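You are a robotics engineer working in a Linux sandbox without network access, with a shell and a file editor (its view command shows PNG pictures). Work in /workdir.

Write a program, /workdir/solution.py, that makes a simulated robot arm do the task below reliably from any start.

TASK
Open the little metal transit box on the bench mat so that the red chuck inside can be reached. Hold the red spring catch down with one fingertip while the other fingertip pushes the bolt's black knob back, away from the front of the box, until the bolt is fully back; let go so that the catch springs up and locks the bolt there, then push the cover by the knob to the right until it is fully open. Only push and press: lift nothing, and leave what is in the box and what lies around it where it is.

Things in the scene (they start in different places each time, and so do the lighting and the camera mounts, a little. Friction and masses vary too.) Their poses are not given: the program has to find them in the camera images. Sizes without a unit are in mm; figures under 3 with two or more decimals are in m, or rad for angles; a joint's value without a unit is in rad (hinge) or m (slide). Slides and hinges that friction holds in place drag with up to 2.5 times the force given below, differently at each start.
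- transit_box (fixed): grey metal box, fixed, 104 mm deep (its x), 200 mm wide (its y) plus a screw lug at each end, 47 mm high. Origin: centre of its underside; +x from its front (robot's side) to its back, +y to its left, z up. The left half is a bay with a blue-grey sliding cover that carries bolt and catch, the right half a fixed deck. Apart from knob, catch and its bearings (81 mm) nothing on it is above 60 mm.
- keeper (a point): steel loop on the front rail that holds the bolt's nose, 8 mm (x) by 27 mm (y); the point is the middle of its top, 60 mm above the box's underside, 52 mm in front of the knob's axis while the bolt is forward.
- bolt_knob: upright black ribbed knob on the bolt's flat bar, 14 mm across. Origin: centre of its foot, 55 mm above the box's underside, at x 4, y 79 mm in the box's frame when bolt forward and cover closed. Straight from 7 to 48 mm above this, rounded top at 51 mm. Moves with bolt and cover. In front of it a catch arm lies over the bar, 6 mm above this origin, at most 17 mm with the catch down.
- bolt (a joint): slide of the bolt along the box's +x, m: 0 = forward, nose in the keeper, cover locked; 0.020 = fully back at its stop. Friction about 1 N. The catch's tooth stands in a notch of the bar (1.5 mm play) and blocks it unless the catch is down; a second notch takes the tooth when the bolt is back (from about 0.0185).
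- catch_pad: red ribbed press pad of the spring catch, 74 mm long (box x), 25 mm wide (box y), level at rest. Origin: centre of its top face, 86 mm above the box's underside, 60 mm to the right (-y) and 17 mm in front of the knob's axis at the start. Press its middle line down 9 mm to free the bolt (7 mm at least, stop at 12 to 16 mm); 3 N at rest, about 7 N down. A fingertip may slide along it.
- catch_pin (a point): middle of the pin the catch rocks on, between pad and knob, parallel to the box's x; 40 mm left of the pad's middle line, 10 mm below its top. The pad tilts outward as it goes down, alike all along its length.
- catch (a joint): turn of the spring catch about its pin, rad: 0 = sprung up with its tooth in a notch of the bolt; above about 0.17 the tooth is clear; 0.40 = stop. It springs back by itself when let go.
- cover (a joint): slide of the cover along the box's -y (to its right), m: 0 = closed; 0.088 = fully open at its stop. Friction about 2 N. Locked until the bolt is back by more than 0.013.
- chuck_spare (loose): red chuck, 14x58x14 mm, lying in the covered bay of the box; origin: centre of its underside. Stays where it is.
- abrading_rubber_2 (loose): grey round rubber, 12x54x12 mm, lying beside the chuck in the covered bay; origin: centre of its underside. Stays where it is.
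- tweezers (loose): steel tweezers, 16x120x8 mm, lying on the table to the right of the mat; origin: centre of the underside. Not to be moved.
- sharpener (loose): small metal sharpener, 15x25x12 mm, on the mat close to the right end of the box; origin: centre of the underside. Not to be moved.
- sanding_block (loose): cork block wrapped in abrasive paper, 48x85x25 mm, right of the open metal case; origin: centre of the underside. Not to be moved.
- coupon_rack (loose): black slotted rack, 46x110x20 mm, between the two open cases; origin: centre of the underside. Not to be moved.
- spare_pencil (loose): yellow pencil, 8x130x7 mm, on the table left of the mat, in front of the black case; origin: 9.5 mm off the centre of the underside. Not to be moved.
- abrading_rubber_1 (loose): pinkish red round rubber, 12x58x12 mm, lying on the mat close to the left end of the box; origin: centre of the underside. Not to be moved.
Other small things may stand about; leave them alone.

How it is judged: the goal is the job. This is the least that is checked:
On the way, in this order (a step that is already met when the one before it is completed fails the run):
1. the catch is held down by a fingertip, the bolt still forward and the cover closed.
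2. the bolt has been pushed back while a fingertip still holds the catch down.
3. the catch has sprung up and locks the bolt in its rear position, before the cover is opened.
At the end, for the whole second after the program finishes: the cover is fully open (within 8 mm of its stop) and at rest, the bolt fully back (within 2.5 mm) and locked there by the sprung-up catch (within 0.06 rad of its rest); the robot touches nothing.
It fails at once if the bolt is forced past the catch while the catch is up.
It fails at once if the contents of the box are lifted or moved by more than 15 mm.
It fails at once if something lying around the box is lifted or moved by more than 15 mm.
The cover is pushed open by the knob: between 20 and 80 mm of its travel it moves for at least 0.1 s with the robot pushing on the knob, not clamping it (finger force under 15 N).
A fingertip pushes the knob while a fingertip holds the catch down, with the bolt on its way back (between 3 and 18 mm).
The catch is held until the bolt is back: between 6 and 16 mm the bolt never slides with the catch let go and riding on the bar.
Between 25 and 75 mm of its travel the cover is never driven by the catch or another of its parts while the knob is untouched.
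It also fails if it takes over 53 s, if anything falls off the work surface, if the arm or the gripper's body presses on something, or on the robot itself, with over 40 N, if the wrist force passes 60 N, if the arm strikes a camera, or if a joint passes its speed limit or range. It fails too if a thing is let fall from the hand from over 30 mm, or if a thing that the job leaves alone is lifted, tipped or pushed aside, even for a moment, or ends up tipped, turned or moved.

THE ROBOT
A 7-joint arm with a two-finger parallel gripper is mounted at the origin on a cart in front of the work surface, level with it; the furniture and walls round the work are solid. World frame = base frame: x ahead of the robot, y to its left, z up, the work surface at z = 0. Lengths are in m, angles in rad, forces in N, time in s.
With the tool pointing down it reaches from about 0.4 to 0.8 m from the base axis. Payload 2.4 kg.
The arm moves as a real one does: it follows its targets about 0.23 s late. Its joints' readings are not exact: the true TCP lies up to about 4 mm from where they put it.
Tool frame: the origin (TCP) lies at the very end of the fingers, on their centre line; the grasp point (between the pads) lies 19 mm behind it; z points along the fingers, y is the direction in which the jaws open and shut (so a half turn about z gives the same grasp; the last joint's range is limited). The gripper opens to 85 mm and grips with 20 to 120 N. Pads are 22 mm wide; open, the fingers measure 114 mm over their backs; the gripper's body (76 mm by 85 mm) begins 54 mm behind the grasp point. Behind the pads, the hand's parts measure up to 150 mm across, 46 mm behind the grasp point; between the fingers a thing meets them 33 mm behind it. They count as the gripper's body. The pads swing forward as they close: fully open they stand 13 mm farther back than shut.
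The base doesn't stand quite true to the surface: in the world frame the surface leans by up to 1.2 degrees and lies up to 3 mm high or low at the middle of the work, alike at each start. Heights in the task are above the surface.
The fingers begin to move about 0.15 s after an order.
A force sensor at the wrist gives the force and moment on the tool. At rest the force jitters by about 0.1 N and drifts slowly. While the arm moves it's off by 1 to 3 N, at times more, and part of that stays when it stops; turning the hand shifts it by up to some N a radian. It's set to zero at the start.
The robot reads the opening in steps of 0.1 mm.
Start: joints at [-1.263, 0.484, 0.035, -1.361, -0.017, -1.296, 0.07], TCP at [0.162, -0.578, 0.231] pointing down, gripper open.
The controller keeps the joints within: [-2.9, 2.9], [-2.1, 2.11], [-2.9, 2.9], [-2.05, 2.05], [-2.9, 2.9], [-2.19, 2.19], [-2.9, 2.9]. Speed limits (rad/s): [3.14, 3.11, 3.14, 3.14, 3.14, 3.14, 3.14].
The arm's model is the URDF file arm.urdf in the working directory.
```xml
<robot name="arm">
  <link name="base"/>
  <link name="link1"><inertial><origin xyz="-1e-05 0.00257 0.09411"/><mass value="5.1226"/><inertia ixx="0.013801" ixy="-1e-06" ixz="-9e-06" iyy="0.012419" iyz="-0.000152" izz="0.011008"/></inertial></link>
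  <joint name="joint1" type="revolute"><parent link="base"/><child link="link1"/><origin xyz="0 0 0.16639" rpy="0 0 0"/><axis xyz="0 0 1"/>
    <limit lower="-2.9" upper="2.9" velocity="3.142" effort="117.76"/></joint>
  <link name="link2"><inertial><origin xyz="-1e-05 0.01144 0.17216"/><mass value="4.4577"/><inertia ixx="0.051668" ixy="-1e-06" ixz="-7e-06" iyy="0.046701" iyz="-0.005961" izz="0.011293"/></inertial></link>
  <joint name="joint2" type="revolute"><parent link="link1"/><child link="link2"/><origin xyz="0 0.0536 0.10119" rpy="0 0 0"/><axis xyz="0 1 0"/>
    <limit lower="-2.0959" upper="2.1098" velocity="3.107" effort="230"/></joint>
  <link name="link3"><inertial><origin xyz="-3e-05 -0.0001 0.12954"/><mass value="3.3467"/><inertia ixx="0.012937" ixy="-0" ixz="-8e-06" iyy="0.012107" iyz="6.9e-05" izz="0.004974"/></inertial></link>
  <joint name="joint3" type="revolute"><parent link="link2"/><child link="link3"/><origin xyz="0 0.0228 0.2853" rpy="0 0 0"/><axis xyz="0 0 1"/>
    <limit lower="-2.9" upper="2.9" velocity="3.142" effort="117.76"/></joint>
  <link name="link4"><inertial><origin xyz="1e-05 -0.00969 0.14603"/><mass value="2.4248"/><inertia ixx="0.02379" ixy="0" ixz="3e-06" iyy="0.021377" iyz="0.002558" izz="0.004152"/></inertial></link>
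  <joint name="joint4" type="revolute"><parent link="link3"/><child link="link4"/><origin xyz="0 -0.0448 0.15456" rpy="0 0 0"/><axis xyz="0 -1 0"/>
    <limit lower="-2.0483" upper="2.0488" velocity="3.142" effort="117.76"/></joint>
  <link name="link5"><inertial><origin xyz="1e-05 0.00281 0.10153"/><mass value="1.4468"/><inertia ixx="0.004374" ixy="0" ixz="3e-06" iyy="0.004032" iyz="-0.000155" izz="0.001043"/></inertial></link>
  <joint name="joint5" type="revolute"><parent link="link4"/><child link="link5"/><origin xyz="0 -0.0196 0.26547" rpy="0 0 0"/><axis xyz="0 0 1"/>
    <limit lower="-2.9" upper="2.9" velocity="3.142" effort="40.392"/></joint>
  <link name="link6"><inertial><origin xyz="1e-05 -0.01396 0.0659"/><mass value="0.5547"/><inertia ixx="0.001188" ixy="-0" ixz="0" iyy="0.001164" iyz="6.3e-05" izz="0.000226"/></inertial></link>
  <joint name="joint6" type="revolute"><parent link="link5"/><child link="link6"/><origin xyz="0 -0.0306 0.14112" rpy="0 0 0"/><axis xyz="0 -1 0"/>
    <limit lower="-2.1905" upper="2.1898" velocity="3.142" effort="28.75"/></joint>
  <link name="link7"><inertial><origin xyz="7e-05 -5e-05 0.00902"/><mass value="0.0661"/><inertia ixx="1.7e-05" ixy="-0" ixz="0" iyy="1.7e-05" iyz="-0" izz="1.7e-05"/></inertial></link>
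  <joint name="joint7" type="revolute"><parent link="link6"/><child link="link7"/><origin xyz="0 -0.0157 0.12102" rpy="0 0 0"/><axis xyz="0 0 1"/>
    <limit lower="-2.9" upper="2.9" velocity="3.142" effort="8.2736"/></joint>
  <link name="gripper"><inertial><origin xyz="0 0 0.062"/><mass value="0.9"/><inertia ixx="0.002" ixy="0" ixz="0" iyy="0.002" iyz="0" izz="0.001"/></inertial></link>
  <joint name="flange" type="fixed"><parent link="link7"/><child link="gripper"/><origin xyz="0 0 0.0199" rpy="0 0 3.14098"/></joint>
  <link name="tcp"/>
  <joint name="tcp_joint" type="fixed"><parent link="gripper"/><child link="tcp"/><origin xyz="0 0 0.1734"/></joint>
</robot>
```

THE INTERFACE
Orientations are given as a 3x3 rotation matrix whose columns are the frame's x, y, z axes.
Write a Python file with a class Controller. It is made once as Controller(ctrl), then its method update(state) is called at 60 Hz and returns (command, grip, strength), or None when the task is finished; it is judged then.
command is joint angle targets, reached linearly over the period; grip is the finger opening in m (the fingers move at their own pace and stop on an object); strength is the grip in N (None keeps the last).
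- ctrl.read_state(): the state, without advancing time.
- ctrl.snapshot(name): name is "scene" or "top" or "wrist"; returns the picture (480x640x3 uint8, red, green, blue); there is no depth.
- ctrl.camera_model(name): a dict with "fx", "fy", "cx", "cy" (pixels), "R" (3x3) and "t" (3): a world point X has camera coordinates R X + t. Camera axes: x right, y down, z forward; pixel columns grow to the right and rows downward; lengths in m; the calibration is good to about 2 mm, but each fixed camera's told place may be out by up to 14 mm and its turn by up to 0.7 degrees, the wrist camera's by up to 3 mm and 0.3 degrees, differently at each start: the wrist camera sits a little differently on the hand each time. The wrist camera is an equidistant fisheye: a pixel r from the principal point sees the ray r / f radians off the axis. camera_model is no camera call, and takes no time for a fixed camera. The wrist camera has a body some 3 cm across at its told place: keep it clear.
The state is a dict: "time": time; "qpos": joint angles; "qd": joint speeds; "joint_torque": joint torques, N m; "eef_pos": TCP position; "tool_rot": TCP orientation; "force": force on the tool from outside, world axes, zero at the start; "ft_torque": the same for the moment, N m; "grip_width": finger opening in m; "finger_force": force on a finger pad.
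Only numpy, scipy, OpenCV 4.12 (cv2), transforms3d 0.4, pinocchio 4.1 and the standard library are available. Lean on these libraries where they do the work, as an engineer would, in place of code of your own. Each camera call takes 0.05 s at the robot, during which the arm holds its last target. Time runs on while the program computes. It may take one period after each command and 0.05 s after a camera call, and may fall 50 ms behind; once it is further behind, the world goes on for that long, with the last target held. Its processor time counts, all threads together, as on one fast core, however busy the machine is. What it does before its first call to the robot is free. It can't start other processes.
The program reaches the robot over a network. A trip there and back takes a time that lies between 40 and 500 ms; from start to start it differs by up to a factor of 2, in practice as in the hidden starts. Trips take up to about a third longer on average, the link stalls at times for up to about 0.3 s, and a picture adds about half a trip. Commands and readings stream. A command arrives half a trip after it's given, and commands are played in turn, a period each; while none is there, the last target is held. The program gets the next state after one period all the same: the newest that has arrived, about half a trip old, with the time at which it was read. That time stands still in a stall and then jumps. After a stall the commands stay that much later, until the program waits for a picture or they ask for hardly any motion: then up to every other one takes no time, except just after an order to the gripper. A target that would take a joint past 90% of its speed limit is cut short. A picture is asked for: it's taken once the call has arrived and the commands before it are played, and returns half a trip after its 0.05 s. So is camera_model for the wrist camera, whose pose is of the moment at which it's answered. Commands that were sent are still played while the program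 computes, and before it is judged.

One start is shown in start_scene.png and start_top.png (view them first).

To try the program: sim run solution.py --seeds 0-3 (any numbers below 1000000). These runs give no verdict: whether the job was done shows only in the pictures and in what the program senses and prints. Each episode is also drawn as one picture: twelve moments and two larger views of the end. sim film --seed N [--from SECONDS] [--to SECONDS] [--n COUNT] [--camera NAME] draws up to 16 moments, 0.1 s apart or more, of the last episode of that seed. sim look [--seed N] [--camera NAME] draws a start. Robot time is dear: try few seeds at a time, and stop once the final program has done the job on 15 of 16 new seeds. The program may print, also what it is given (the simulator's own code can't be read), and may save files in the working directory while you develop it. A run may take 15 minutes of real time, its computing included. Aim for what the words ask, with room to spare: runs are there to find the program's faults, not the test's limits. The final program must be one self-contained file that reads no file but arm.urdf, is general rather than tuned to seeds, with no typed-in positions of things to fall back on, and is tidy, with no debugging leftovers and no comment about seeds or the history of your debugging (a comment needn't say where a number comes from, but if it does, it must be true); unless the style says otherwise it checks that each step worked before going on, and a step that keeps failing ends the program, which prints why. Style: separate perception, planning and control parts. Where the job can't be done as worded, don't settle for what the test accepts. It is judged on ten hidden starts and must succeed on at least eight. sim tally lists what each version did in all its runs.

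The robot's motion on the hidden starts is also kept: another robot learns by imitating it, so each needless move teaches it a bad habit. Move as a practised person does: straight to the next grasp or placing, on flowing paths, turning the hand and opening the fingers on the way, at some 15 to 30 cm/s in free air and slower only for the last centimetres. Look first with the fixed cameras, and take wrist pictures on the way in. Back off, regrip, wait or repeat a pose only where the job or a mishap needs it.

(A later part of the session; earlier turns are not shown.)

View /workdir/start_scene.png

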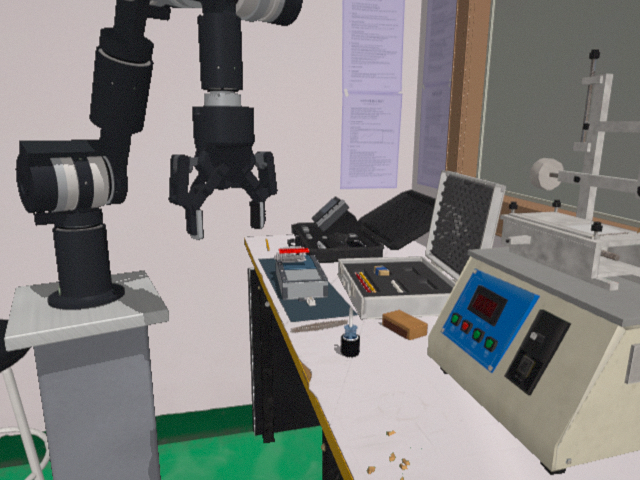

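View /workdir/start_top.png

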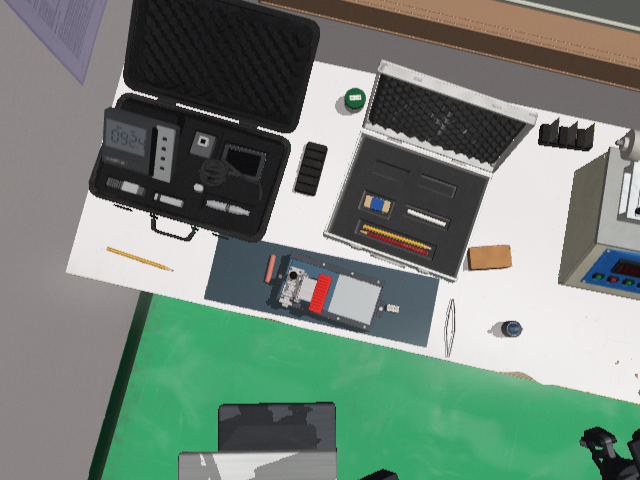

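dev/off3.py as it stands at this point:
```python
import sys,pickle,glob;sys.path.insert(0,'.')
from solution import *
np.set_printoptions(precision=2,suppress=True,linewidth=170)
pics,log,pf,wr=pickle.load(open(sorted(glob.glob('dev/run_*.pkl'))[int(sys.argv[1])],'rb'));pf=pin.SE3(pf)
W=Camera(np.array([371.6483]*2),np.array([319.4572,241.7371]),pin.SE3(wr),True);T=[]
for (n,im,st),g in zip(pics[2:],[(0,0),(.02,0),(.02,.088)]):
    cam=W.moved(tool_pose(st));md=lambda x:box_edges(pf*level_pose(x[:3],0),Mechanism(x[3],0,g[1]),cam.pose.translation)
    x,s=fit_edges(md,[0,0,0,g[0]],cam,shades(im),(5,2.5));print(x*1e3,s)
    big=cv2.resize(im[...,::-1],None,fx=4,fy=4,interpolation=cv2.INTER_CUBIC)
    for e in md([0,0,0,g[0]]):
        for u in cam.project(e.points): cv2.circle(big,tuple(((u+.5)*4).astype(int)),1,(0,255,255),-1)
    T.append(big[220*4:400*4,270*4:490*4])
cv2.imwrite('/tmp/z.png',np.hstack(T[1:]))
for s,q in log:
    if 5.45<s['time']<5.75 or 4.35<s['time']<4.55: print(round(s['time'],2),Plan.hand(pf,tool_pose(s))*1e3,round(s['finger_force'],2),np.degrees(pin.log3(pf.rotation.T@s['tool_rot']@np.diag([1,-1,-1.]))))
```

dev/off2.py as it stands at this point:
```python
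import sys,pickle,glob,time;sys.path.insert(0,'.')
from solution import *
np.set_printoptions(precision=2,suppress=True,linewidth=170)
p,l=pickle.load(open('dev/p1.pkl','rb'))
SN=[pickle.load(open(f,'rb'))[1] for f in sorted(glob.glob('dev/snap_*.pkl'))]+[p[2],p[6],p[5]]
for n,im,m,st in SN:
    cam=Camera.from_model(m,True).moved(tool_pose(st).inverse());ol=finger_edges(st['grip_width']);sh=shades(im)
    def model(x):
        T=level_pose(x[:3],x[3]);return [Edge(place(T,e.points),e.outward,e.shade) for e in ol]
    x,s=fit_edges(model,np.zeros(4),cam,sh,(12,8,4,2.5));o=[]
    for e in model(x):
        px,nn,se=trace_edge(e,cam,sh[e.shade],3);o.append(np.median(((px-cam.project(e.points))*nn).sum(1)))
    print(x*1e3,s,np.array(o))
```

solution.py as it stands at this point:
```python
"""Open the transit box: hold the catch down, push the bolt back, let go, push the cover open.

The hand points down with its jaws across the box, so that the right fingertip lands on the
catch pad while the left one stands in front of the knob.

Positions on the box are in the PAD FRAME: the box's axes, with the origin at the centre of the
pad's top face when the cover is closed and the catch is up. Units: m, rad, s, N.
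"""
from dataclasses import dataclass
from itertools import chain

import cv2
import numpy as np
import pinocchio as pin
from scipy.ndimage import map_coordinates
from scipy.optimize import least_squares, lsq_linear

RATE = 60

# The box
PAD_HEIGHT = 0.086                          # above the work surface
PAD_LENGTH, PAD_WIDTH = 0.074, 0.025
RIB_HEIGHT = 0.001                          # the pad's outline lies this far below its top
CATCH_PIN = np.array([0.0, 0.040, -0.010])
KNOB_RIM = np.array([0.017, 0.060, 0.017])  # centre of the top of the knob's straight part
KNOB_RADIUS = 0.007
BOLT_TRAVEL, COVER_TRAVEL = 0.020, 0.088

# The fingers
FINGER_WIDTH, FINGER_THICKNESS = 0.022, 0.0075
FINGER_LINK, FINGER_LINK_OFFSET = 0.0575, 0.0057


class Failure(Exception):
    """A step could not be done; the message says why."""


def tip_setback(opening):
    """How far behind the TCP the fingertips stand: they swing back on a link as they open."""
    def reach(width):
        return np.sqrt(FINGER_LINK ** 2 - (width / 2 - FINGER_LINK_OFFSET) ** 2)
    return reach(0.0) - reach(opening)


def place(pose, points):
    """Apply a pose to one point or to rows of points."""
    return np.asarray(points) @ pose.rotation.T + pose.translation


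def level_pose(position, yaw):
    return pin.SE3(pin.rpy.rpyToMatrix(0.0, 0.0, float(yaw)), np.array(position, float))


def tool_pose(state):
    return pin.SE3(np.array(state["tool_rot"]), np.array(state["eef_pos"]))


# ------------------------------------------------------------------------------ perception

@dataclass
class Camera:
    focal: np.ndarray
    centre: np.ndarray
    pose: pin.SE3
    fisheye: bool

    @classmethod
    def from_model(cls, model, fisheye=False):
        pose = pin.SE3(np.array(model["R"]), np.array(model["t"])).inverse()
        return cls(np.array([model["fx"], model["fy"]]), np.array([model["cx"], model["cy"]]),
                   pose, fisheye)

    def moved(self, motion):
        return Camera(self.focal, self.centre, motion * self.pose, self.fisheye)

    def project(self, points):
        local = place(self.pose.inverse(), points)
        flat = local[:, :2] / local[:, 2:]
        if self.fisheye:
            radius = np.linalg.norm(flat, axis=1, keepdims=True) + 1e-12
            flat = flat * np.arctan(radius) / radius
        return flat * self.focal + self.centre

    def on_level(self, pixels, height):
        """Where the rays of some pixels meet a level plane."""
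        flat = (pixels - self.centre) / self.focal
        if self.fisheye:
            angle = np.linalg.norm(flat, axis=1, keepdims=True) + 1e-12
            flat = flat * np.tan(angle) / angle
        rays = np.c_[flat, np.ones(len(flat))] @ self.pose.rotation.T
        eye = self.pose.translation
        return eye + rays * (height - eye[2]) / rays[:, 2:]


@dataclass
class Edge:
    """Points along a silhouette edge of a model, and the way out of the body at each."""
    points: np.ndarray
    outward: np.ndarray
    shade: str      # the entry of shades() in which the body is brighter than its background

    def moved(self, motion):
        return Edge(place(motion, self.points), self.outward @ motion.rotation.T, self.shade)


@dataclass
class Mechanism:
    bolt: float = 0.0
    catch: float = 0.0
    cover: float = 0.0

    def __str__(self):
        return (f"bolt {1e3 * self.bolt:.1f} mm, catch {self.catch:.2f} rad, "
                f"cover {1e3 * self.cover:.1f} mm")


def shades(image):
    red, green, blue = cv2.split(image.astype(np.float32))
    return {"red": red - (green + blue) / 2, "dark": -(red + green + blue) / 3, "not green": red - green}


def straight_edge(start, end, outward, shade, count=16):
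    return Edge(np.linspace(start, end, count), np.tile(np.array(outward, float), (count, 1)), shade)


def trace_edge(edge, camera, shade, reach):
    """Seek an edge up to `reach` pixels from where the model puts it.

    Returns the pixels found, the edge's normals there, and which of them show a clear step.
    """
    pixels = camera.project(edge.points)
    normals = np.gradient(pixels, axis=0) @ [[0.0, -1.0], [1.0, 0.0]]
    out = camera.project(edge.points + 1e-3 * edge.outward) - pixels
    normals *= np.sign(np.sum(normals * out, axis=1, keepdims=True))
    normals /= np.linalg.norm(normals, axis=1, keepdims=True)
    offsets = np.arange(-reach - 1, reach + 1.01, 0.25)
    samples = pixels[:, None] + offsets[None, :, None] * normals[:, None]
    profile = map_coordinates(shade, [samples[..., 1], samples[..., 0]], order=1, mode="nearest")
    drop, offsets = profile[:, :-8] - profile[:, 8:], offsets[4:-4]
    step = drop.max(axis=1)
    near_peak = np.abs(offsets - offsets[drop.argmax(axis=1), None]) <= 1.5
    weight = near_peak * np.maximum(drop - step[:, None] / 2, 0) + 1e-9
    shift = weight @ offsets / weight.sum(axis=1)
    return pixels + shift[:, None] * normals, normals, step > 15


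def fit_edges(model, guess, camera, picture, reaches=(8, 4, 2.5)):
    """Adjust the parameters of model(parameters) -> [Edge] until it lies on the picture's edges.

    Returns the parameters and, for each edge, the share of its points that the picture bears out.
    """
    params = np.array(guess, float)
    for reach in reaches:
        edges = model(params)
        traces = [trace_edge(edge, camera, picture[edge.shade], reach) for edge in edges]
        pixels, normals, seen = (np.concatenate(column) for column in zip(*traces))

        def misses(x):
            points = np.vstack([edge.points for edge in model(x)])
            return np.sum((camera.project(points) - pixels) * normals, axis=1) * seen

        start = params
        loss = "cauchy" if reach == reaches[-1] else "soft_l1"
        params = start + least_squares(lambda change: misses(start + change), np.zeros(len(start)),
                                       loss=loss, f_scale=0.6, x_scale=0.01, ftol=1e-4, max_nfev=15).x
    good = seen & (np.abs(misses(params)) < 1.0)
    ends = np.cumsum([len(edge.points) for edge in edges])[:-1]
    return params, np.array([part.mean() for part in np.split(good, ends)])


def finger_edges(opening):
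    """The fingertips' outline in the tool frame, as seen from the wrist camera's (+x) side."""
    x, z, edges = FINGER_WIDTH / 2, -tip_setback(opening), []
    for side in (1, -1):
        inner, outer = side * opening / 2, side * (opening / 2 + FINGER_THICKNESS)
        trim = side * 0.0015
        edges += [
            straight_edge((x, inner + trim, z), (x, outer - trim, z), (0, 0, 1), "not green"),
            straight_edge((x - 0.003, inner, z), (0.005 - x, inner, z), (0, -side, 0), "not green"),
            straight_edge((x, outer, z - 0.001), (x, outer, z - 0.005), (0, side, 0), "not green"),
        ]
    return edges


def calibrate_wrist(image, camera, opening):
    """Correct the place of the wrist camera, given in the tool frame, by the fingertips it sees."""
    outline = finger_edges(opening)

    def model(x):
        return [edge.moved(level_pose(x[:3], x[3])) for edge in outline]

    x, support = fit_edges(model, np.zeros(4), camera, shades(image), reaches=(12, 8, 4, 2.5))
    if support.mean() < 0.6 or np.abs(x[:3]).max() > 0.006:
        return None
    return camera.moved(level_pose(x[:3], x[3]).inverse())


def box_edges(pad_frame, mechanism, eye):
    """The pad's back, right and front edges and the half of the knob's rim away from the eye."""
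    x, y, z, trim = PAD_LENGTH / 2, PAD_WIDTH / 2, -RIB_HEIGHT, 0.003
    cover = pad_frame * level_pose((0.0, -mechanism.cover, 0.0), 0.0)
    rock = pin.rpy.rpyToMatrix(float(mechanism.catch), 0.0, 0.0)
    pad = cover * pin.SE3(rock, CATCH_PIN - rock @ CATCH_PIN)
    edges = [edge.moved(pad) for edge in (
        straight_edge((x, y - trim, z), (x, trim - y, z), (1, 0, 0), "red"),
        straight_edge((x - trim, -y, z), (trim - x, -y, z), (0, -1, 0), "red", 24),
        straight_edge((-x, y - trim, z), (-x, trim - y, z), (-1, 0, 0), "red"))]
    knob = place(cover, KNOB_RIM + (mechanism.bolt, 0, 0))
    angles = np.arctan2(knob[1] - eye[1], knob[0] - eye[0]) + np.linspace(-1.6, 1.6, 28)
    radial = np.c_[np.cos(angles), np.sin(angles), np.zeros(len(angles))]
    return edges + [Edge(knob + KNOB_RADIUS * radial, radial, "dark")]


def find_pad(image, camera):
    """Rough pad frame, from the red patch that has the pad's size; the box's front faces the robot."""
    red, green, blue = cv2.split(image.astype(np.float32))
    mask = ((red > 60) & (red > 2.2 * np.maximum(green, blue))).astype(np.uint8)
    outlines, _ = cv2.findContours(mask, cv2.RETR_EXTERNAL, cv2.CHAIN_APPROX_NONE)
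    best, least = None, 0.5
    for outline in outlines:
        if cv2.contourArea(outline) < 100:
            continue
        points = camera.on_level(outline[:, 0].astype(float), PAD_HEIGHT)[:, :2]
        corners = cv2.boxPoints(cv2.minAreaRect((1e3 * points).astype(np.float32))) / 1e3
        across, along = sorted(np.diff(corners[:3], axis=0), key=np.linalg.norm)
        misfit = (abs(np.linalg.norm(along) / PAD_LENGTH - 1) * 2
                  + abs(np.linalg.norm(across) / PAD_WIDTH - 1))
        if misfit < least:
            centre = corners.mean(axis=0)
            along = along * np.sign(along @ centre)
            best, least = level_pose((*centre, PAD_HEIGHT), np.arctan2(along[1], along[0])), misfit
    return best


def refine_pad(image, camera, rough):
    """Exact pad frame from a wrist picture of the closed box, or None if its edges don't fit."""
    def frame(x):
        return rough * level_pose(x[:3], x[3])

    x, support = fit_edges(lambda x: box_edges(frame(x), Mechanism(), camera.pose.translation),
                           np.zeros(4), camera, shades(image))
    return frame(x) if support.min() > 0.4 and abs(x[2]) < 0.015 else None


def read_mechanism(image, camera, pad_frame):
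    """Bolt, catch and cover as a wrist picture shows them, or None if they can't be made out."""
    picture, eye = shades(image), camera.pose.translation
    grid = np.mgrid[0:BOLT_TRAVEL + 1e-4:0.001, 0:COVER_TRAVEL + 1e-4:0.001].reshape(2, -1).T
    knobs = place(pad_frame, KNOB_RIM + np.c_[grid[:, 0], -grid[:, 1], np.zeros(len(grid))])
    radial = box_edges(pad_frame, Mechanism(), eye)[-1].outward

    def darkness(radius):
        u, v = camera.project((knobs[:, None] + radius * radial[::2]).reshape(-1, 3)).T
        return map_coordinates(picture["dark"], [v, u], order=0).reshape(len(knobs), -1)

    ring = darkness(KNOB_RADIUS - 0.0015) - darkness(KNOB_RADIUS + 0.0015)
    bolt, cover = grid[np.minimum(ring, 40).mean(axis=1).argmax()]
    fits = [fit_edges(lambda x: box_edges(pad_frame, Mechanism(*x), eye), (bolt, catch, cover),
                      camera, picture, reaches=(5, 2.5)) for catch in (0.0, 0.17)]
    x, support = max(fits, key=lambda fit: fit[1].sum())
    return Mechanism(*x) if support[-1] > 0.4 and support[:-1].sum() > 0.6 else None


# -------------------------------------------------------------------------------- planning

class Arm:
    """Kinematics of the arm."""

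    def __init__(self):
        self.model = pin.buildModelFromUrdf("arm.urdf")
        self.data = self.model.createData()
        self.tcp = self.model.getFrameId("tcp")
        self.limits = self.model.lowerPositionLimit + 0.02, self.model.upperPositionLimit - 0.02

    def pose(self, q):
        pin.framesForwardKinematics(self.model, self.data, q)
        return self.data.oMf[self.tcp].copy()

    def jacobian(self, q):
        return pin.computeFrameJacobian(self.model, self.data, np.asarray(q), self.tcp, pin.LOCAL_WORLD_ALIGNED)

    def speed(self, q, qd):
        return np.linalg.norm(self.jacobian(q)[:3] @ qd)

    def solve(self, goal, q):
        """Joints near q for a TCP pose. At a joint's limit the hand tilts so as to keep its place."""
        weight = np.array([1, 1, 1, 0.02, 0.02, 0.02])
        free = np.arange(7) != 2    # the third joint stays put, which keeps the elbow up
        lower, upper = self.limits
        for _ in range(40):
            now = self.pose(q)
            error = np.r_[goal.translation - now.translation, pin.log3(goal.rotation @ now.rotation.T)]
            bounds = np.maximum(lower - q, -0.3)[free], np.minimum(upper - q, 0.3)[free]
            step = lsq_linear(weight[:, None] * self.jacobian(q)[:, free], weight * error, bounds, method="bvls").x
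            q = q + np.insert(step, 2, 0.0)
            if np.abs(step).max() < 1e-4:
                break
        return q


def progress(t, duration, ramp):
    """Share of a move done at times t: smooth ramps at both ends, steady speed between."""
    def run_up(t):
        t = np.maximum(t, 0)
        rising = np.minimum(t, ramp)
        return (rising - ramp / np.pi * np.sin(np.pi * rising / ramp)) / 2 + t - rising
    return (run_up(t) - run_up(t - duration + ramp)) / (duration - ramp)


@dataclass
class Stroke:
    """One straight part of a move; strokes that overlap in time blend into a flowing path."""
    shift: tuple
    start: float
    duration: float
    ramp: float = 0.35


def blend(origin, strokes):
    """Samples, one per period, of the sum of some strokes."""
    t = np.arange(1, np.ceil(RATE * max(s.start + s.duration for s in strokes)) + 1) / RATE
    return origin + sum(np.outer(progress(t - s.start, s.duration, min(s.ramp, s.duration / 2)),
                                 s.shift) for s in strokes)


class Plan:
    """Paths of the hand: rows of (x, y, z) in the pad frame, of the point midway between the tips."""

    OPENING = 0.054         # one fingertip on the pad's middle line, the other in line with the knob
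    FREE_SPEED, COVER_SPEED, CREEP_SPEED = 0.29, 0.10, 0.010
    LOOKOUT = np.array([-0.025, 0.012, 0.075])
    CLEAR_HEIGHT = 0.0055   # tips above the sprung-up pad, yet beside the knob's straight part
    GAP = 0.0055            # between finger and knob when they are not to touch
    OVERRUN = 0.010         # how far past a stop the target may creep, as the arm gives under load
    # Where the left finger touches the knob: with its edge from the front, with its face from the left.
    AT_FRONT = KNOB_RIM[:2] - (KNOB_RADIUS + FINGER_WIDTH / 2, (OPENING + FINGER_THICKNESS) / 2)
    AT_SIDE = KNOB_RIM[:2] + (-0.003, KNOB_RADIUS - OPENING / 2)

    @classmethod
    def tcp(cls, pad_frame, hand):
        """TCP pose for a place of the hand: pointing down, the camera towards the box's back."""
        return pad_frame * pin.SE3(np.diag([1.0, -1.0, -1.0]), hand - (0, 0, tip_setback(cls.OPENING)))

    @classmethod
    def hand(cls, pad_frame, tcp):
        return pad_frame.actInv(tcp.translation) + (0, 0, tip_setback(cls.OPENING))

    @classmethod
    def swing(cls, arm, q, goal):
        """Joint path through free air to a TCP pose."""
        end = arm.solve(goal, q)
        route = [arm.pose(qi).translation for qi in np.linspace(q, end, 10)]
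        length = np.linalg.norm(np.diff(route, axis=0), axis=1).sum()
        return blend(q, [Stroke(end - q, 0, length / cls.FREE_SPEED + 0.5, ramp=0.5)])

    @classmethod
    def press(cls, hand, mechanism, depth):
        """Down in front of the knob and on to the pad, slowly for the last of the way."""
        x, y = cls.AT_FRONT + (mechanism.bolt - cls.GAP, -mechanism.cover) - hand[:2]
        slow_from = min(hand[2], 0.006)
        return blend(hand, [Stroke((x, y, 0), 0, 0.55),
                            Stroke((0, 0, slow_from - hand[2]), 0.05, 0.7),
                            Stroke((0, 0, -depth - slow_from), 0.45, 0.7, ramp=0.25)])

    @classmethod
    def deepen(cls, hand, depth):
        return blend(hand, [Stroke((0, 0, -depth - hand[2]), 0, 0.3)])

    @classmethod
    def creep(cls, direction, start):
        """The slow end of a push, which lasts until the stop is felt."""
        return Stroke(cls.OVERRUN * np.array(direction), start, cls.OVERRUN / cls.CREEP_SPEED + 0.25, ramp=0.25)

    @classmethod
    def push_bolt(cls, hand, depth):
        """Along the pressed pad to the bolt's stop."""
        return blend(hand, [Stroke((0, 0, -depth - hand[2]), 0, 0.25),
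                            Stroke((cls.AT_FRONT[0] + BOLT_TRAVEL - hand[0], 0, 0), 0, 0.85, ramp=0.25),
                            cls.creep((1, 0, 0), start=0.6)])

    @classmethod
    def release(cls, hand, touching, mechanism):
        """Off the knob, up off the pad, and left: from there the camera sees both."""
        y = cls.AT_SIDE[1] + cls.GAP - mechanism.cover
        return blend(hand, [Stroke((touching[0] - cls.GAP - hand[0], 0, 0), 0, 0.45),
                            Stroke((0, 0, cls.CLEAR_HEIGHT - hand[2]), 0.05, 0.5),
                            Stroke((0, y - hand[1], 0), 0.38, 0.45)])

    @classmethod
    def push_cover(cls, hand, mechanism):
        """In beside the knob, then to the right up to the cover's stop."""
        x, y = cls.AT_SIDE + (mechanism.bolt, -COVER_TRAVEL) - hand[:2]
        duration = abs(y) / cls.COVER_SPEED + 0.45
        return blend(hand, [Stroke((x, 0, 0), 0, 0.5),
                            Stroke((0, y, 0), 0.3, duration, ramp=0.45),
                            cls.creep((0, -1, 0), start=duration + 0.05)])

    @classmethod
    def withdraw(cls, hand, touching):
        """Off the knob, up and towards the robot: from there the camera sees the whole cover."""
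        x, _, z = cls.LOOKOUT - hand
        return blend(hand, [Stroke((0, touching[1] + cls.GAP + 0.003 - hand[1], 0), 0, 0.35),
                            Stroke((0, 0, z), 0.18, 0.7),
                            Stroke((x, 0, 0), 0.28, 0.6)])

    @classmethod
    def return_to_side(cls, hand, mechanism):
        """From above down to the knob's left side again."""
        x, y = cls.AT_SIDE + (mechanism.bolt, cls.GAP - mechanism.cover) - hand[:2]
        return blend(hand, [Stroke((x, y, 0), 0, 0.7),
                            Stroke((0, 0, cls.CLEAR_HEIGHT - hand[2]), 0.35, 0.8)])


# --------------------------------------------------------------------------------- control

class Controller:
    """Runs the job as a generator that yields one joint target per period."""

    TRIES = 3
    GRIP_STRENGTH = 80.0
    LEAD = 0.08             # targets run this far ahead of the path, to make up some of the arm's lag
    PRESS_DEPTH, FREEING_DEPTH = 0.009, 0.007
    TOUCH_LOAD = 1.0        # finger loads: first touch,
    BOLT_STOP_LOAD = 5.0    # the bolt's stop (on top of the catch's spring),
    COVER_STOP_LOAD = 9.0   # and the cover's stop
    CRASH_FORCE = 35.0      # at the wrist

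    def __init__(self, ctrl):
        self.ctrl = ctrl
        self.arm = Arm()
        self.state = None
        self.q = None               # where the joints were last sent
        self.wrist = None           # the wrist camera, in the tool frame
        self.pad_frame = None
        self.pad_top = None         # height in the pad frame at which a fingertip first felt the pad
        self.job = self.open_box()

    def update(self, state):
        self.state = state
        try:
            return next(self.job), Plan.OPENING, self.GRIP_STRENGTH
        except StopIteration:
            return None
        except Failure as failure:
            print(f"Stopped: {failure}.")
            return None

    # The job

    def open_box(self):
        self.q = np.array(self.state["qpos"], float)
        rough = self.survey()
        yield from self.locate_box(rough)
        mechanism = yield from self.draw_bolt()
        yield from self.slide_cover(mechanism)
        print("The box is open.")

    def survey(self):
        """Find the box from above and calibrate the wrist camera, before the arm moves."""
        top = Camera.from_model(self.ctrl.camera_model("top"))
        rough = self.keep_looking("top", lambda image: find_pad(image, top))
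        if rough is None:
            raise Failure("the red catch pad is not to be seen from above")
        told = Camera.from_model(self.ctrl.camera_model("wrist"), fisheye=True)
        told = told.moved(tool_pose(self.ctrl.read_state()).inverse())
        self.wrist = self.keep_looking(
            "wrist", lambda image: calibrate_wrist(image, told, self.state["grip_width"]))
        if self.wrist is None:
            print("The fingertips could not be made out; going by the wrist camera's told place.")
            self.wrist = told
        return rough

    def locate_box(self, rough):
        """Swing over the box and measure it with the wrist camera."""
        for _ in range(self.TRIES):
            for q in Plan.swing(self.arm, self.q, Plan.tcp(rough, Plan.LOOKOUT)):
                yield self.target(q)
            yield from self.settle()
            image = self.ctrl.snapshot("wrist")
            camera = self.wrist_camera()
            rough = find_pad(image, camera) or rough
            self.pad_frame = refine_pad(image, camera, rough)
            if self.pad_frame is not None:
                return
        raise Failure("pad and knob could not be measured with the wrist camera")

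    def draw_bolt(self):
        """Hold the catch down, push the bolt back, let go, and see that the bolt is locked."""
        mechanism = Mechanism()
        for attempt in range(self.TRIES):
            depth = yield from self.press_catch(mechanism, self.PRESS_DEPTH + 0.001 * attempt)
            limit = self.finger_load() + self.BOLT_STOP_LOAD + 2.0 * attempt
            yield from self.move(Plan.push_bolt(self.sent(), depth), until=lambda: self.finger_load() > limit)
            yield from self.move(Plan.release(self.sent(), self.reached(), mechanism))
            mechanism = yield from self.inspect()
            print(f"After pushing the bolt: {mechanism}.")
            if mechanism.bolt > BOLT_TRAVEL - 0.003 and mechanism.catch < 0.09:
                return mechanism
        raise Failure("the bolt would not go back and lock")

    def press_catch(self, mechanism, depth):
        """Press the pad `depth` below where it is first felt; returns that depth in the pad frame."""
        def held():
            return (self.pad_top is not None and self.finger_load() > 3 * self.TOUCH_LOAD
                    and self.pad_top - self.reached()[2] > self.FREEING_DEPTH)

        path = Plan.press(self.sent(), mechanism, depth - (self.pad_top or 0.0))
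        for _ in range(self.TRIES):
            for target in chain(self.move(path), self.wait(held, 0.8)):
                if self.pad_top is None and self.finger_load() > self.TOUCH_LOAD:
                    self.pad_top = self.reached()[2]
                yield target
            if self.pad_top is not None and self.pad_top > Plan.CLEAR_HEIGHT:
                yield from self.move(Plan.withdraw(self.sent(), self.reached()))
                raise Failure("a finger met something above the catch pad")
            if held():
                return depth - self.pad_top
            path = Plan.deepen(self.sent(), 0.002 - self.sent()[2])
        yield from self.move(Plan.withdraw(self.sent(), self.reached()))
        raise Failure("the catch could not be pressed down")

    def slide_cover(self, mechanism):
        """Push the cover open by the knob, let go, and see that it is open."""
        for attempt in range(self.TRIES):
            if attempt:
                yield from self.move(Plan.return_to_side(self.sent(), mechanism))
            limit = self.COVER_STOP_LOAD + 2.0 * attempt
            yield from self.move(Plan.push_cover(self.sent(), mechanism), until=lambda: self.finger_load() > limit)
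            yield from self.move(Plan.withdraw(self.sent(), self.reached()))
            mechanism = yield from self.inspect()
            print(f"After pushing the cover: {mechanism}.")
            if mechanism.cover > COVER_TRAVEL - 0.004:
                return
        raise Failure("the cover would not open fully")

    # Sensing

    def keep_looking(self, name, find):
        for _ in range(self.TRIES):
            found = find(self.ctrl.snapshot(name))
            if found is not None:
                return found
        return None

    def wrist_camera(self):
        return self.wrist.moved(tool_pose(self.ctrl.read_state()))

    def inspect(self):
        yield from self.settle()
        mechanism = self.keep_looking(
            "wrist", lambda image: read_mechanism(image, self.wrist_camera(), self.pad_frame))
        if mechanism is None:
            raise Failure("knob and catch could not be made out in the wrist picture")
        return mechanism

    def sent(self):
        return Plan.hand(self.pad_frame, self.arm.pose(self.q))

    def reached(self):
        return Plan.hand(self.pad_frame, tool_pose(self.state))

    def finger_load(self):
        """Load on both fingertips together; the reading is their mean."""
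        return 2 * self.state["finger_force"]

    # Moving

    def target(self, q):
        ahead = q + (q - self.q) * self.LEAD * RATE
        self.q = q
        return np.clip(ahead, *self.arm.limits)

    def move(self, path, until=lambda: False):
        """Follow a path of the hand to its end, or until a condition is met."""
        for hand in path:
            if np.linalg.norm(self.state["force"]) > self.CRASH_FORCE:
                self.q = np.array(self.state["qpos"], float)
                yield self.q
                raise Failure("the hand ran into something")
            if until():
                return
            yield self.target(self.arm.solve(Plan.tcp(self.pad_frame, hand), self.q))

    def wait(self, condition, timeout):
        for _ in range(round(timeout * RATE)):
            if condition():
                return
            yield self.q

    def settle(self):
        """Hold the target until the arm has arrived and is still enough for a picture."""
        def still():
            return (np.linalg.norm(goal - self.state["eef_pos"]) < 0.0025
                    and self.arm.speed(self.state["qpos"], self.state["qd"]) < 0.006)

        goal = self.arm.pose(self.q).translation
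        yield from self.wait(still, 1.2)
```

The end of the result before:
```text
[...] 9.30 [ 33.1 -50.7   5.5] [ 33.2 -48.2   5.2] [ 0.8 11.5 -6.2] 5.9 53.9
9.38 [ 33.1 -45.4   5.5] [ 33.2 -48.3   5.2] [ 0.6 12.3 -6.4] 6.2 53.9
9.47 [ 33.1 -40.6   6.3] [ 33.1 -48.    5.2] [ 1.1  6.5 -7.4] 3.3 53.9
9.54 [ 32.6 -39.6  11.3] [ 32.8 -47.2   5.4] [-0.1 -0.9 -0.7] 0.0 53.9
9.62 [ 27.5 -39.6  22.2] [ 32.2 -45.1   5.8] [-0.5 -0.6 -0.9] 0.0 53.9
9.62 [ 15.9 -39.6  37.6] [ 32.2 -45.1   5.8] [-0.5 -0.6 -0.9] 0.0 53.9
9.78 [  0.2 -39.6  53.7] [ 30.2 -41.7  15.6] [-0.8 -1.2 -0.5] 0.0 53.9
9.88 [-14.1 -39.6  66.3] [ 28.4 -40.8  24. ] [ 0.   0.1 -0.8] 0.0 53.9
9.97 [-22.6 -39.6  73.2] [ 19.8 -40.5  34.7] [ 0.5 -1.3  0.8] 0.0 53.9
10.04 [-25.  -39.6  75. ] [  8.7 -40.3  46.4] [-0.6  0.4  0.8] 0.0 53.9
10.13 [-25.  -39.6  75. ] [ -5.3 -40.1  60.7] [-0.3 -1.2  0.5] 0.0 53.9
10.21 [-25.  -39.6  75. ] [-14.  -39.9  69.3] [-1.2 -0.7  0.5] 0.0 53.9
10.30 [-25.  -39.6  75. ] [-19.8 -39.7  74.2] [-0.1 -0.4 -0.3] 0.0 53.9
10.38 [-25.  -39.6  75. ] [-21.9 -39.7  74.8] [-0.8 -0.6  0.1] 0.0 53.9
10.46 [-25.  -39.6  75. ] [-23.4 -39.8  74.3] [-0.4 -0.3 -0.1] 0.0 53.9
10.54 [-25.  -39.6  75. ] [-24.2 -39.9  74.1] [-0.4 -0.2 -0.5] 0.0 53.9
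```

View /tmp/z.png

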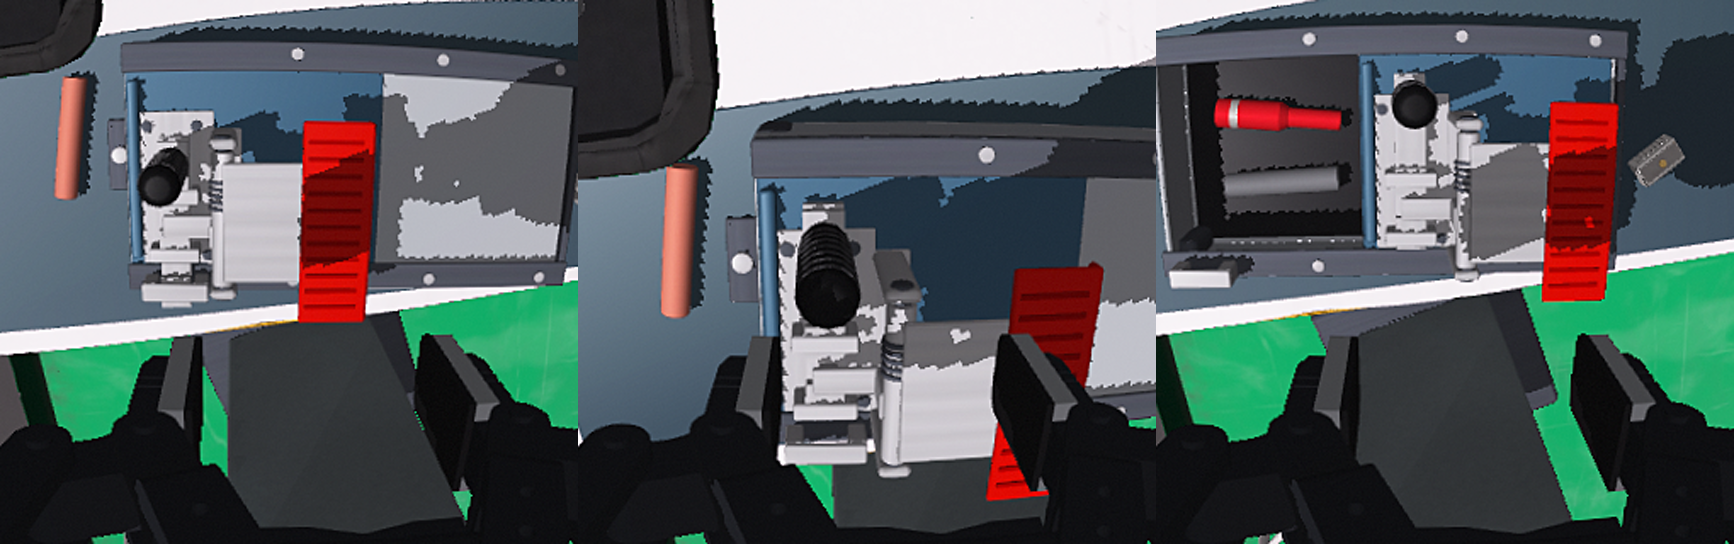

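```bash
cd /workdir; cat > dev/off3.py <<'E'
import sys,pickle,glob;sys.path.insert(0,'.')
from solution import *
np.set_printoptions(precision=2,suppress=True,linewidth=170)
T=[]
for f in sorted(glob.glob('dev/run_*.pkl'))[-4:]:
    pics,log,pf,wr=pickle.load(open(f,'rb'));pf=pin.SE3(pf)
    W=Camera(np.array([371.6483]*2),np.array([319.4572,241.7371]),pin.SE3(wr),True)
    n,im,st=pics[4]
    cam=W.moved(tool_pose(st));md=lambda x:box_edges(pf*level_pose(x[:3],x[4]),Mechanism(x[3],0,.088),cam.pose.translation)
    x,s=fit_edges(md,[0,0,0,.02,0],cam,shades(im),(5,2.5));print(x*1e3,s,np.degrees(pin.rpy.matrixToRpy(pf.rotation)[2]))
    big=cv2.resize(im[...,::-1],None,fx=4,fy=4,interpolation=cv2.INTER_CUBIC)
    for e in md([0,0,0,.02,0]):
        for u in cam.project(e.points): cv2.circle(big,tuple(((u+.5)*4).astype(int)),1,(0,255,255),-1)
    T.append(big[135*4:290*4,290*4:470*4])
    H=np.array([Plan.hand(pf,tool_pose(s)) for s,q in log])*1e3;ff=np.array([2*s['finger_force'] for s,q in log]);k=H[:,2]<-8
    i=np.nonzero(k&(H[:,0]>-4.5)&(H[:,0]<1))[0];print('   ',np.c_[H[i,0],ff[i]].T,'stop',H[k,0].max(),H[H[:,2]<8,1].min(),'depth',H[:,2].min())
cv2.imwrite('/tmp/z.png',np.vstack([np.hstack(T[:2]),np.hstack(T[2:])]))
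E
python dev/off3.py
```

View /tmp/z.png

```text
[ 0.01 -0.09 -0.59 19.61 10.03] [1. 1. 1. 1.] -13.655099650597371
    [[-4.07 -3.4  -2.72 -2.12 -1.58 -1.03 -0.43  0.21  0.88]
 [ 5.12  5.12  5.11  6.36  6.46  6.51  6.53  6.54  6.54]] stop 17.08068577992587 -48.58440434411452 depth -9.87424599280247
[ 0.12 -0.28 -0.73 19.94  5.69] [1. 1. 1. 1.] -11.12079272554892
    [[-3.53 -2.85 -2.27 -1.79 -1.3  -1.03 -0.13  0.54]
 [ 5.06  5.05  6.95  7.06  7.04  7.08  7.09  7.09]] stop 17.411563394097715 -48.489762360194696 depth -9.542200910347354
[-0.15 -0.25 -0.71 20.21  8.02] [1. 1. 1. 1.] -21.14094611303949
    [[-4.01 -3.69 -3.03 -2.39 -1.75 -1.3  -1.05 -0.47  0.16]
 [ 4.99  5.    4.98  7.25  7.43  7.46  7.53  7.54  7.55]] stop 17.412702515773976 -48.86177877876534 depth -9.281853396382878
[ 0.01 -0.55 -1.21 19.29 13.29] [1.   1.   1.   0.93] -22.115466307936913
    [[-4.09 -3.77 -3.11 -2.26 -1.7  -1.42 -0.49  0.17  0.84]
 [ 5.09  5.1   5.09  6.45  6.4   6.41  6.43  6.44  6.43]] stop 16.688496154182616 -48.29383745806124 depth -10.008609859595396
```

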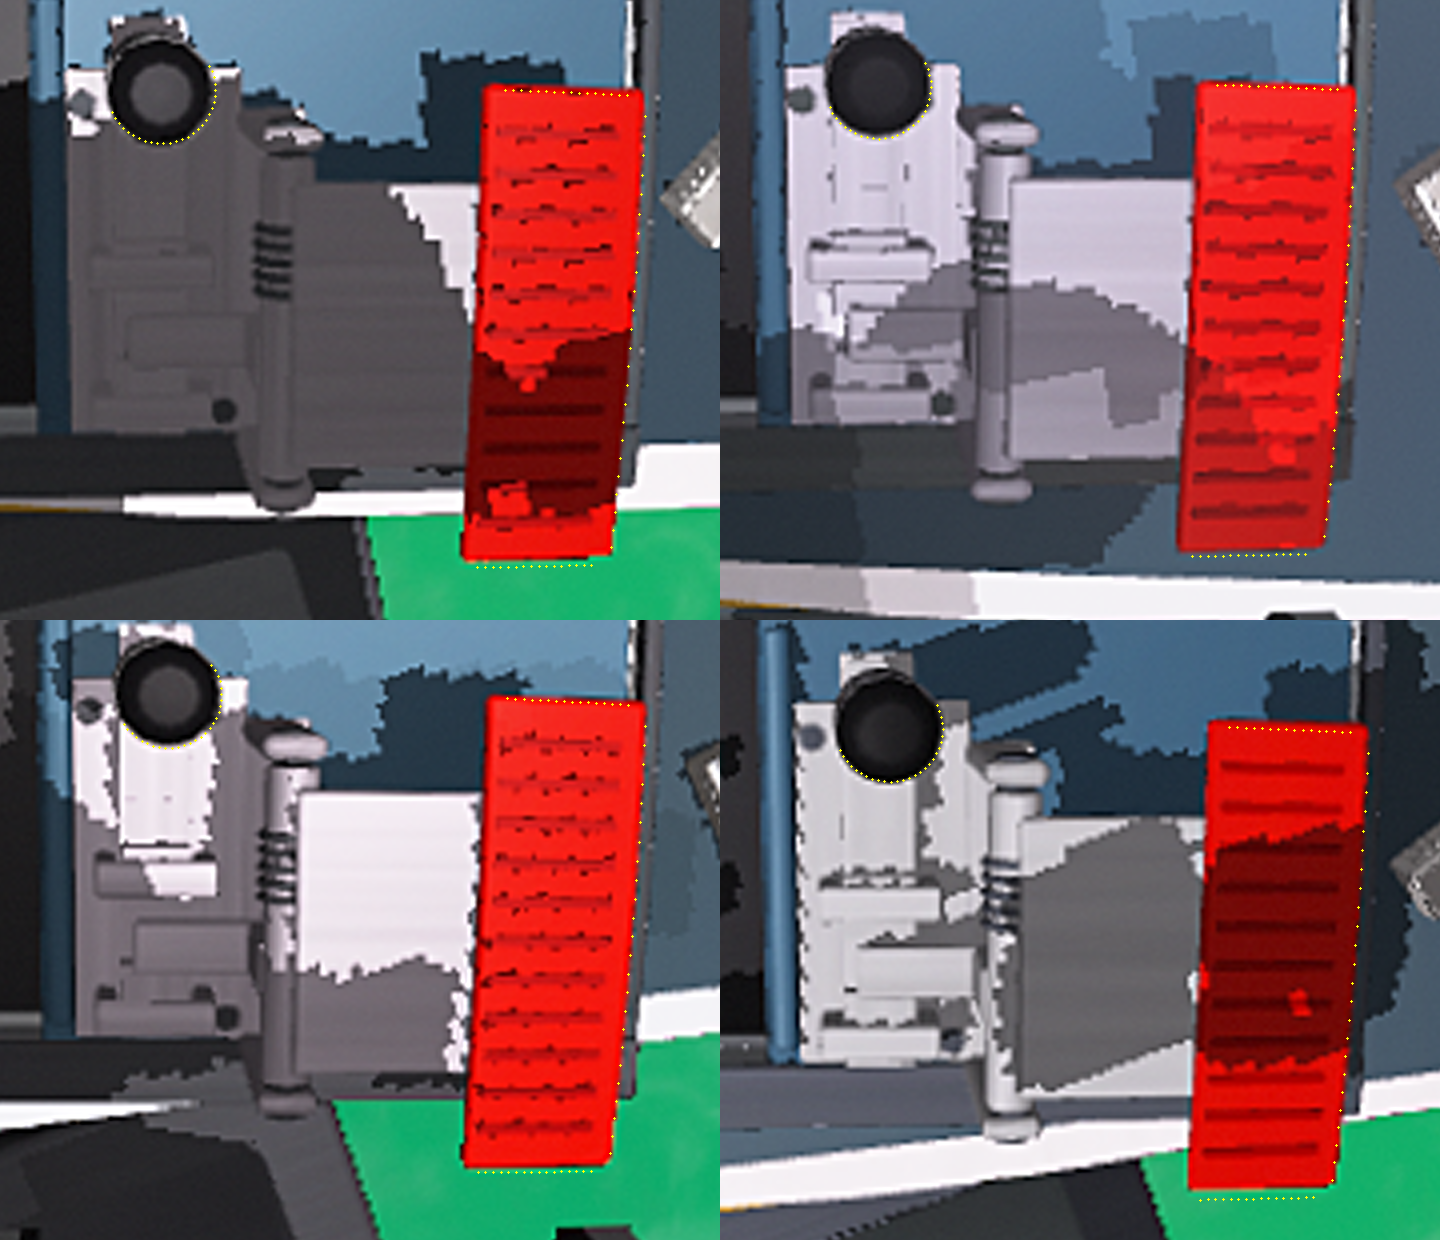

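```bash
cd /workdir; python - <<'E'
s=open('solution.py').read()
s=s.replace("FINGER_LINK, FINGER","FINGER_OUTLINE_WIDTH = 0.020                # as the tip shows in a picture\nFINGER_LINK, FINGER",1)
s=s.replace("x, z, edges = FINGER_WIDTH / 2,","x, z, edges = FINGER_OUTLINE_WIDTH / 2,")
s=s.replace('''    angles = np.arctan2(knob[1] - eye[1], knob[0] - eye[0]) + np.linspace(-1.6, 1.6, 28)''','''    away = knob - eye - 0.015 * pad_frame.rotation[:, 0]    # from straight above: the front half
    angles = np.arctan2(away[1], away[0]) + np.linspace(-1.6, 1.6, 28)''')
a=s.index('    radial = box_edges(pad_frame');b=s.index('# -------------------------------------------------------------------------------- planning')
s=s[:a]+'''    angles = np.linspace(-1.6, 1.6, 13)
    radial = -np.c_[np.cos(angles), np.sin(angles), np.zeros(len(angles))] @ pad_frame.rotation.T

    def darkness(radius):
        u, v = camera.project((knobs[:, None] + radius * radial).reshape(-1, 3)).T
        return map_coordinates(picture["dark"], [v, u], order=0).reshape(len(knobs), -1)

    def model(x):
        """The last parameter takes up what the pad frame is out by along the box's x."""
        return box_edges(pad_frame * level_pose((x[3], 0, 0), 0), Mechanism(*x[:3]), eye)

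    rim_contrast = np.minimum(darkness(KNOB_RADIUS - 0.001) - darkness(KNOB_RADIUS + 0.0015), 40)
    bolt, cover = grid[rim_contrast.mean(axis=1).argmax()]
    fits = [fit_edges(model, (bolt, catch, cover, 0), camera, picture, reaches=(5, 2.5))
            for catch in (0.0, 0.17)]
    x, support = max(fits, key=lambda fit: fit[1].sum())
    return Mechanism(*x[:3]) if support[-1] > 0.4 and support[:-1].sum() > 1.0 else None


'''+s[b:]
s=s.replace("0.29, 0.10, 0.010","0.29, 0.10, 0.008")
s=s.replace("Stroke((cls.AT_FRONT[0] + BOLT_TRAVEL - hand[0], 0, 0), 0, 0.85","Stroke((cls.AT_FRONT[0] + BOLT_TRAVEL - 0.001 - hand[0], 0, 0), 0, 0.85")
s=s.replace("Stroke((touching[0] - cls.GAP - hand[0], 0, 0), 0, 0.45)","Stroke((touching[0] - cls.GAP - hand[0], 0, 0), 0, 0.35)")
s=s.replace("OVERRUN = 0.010 ","OVERRUN = 0.012 ")
open('solution.py','w').write(s)
E
for s in $(seq 100 123); do sim look --seed $s --camera top >/dev/null; done
cat > dev/off4.py <<'E'
import sys,pickle,glob,time;sys.path.insert(0,'.')
from solution import *
import solution as S
np.set_printoptions(precision=2,suppress=True,linewidth=170)
p,l=pickle.load(open('dev/p1.pkl','rb'));cam=Camera.from_model(p[0][2])
T=[]
for i in range(5,29):
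    im=cv2.imread(f'pics/look_{i}.png');r=find_pad(im[...,::-1],cam);T.append(im[220:350,200:420])
    print(i,r and (r.translation*1e3,np.degrees(pin.rpy.matrixToRpy(r.rotation)[2]).round(1)))
cv2.imwrite('/tmp/z.png',np.vstack([np.hstack(T[i:i+6]) for i in range(0,24,6)]))
for f in sorted(glob.glob('dev/run_*.pkl')):
    pics,log,pf,wr=pickle.load(open(f,'rb'));pf=pin.SE3(pf)
    W=Camera(np.array([371.6483]*2),np.array([319.4572,241.7371]),pin.SE3(wr),True)
    print([str(read_mechanism(im,W.moved(tool_pose(st)),pf)) for n,im,st in pics[2:5]])
E
python dev/off4.py
```

View /tmp/z.png

```text
5 (array([456.78, -69.85,  86.  ]), np.float64(-10.1))
6 (array([429.17, -44.25,  86.  ]), np.float64(-8.1))
7 (array([ 448.03, -124.89,   86.  ]), np.float64(-12.5))
8 (array([ 418.5 , -156.02,   86.  ]), np.float64(-11.6))
9 (array([ 454.16, -136.99,   86.  ]), np.float64(-16.2))
10 (array([452.49, -79.72,  86.  ]), np.float64(-13.4))
11 (array([ 431.12, -144.97,   86.  ]), np.float64(-20.4))
12 (array([ 438.33, -110.41,   86.  ]), np.float64(-15.1))
13 (array([474.79, -53.84,  86.  ]), np.float64(-10.8))
14 (array([434.68, -39.08,  86.  ]), np.float64(-18.0))
15 (array([438.37, -34.1 ,  86.  ]), np.float64(-13.2))
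16 (array([ 415.51, -187.94,   86.  ]), np.float64(-6.3))
17 (array([ 419.89, -109.19,   86.  ]), np.float64(-20.3))
18 (array([457.38, -72.59,  86.  ]), np.float64(-20.6))
19 (array([447.25, -84.97,  86.  ]), np.float64(-22.2))
20 (array([ 404.66, -159.49,   86.  ]), np.float64(-15.0))
21 (array([ 398.06, -145.02,   86.  ]), np.float64(-21.5))
22 (array([ 432.22, -159.97,   86.  ]), np.float64(-9.1))
23 (array([ 415.  , -151.68,   86.  ]), np.float64(-10.0))
24 (array([422.65, -79.87,  86.  ]), np.float64(-12.7))
25 (array([455.37, -81.66,  86.  ]), np.float64(-16.2))
26 (array([452.96, -42.58,  86.  ]), np.float64(-16.2))
27 (array([449.1 , -36.82,  86.  ]), np.float64(-19.2))
28 (array([444.74, -96.64,  86.  ]), np.float64(-22.8))
['bolt 0.2 mm, catch -0.01 rad, cover 0.2 mm', 'None', 'bolt 18.2 mm, catch -0.00 rad, cover 87.8 mm']
['bolt 0.4 mm, catch 0.02 rad, cover 0.0 mm', 'bolt 19.5 mm, catch 0.00 rad, cover -0.6 mm', 'bolt 19.0 mm, catch 0.01 rad, cover 87.9 mm']
['bolt 0.2 mm, catch 0.01 rad, cover 0.0 mm', 'bolt 19.6 mm, catch -0.00 rad, cover -0.5 mm', 'bolt 19.6 mm, catch 0.01 rad, cover 88.1 mm']
['bolt 0.1 mm, catch 0.00 rad, cover 0.0 mm', 'bolt 19.8 mm, catch 0.00 rad, cover -0.5 mm', 'bolt 19.7 mm, catch 0.01 rad, cover 88.0 mm']
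['bolt 0.3 mm, catch 0.02 rad, cover 0.0 mm', 'bolt 19.6 mm, catch 0.02 rad, cover -0.8 mm', 'bolt 18.5 mm, catch 0.02 rad, cover 88.1 mm']
```

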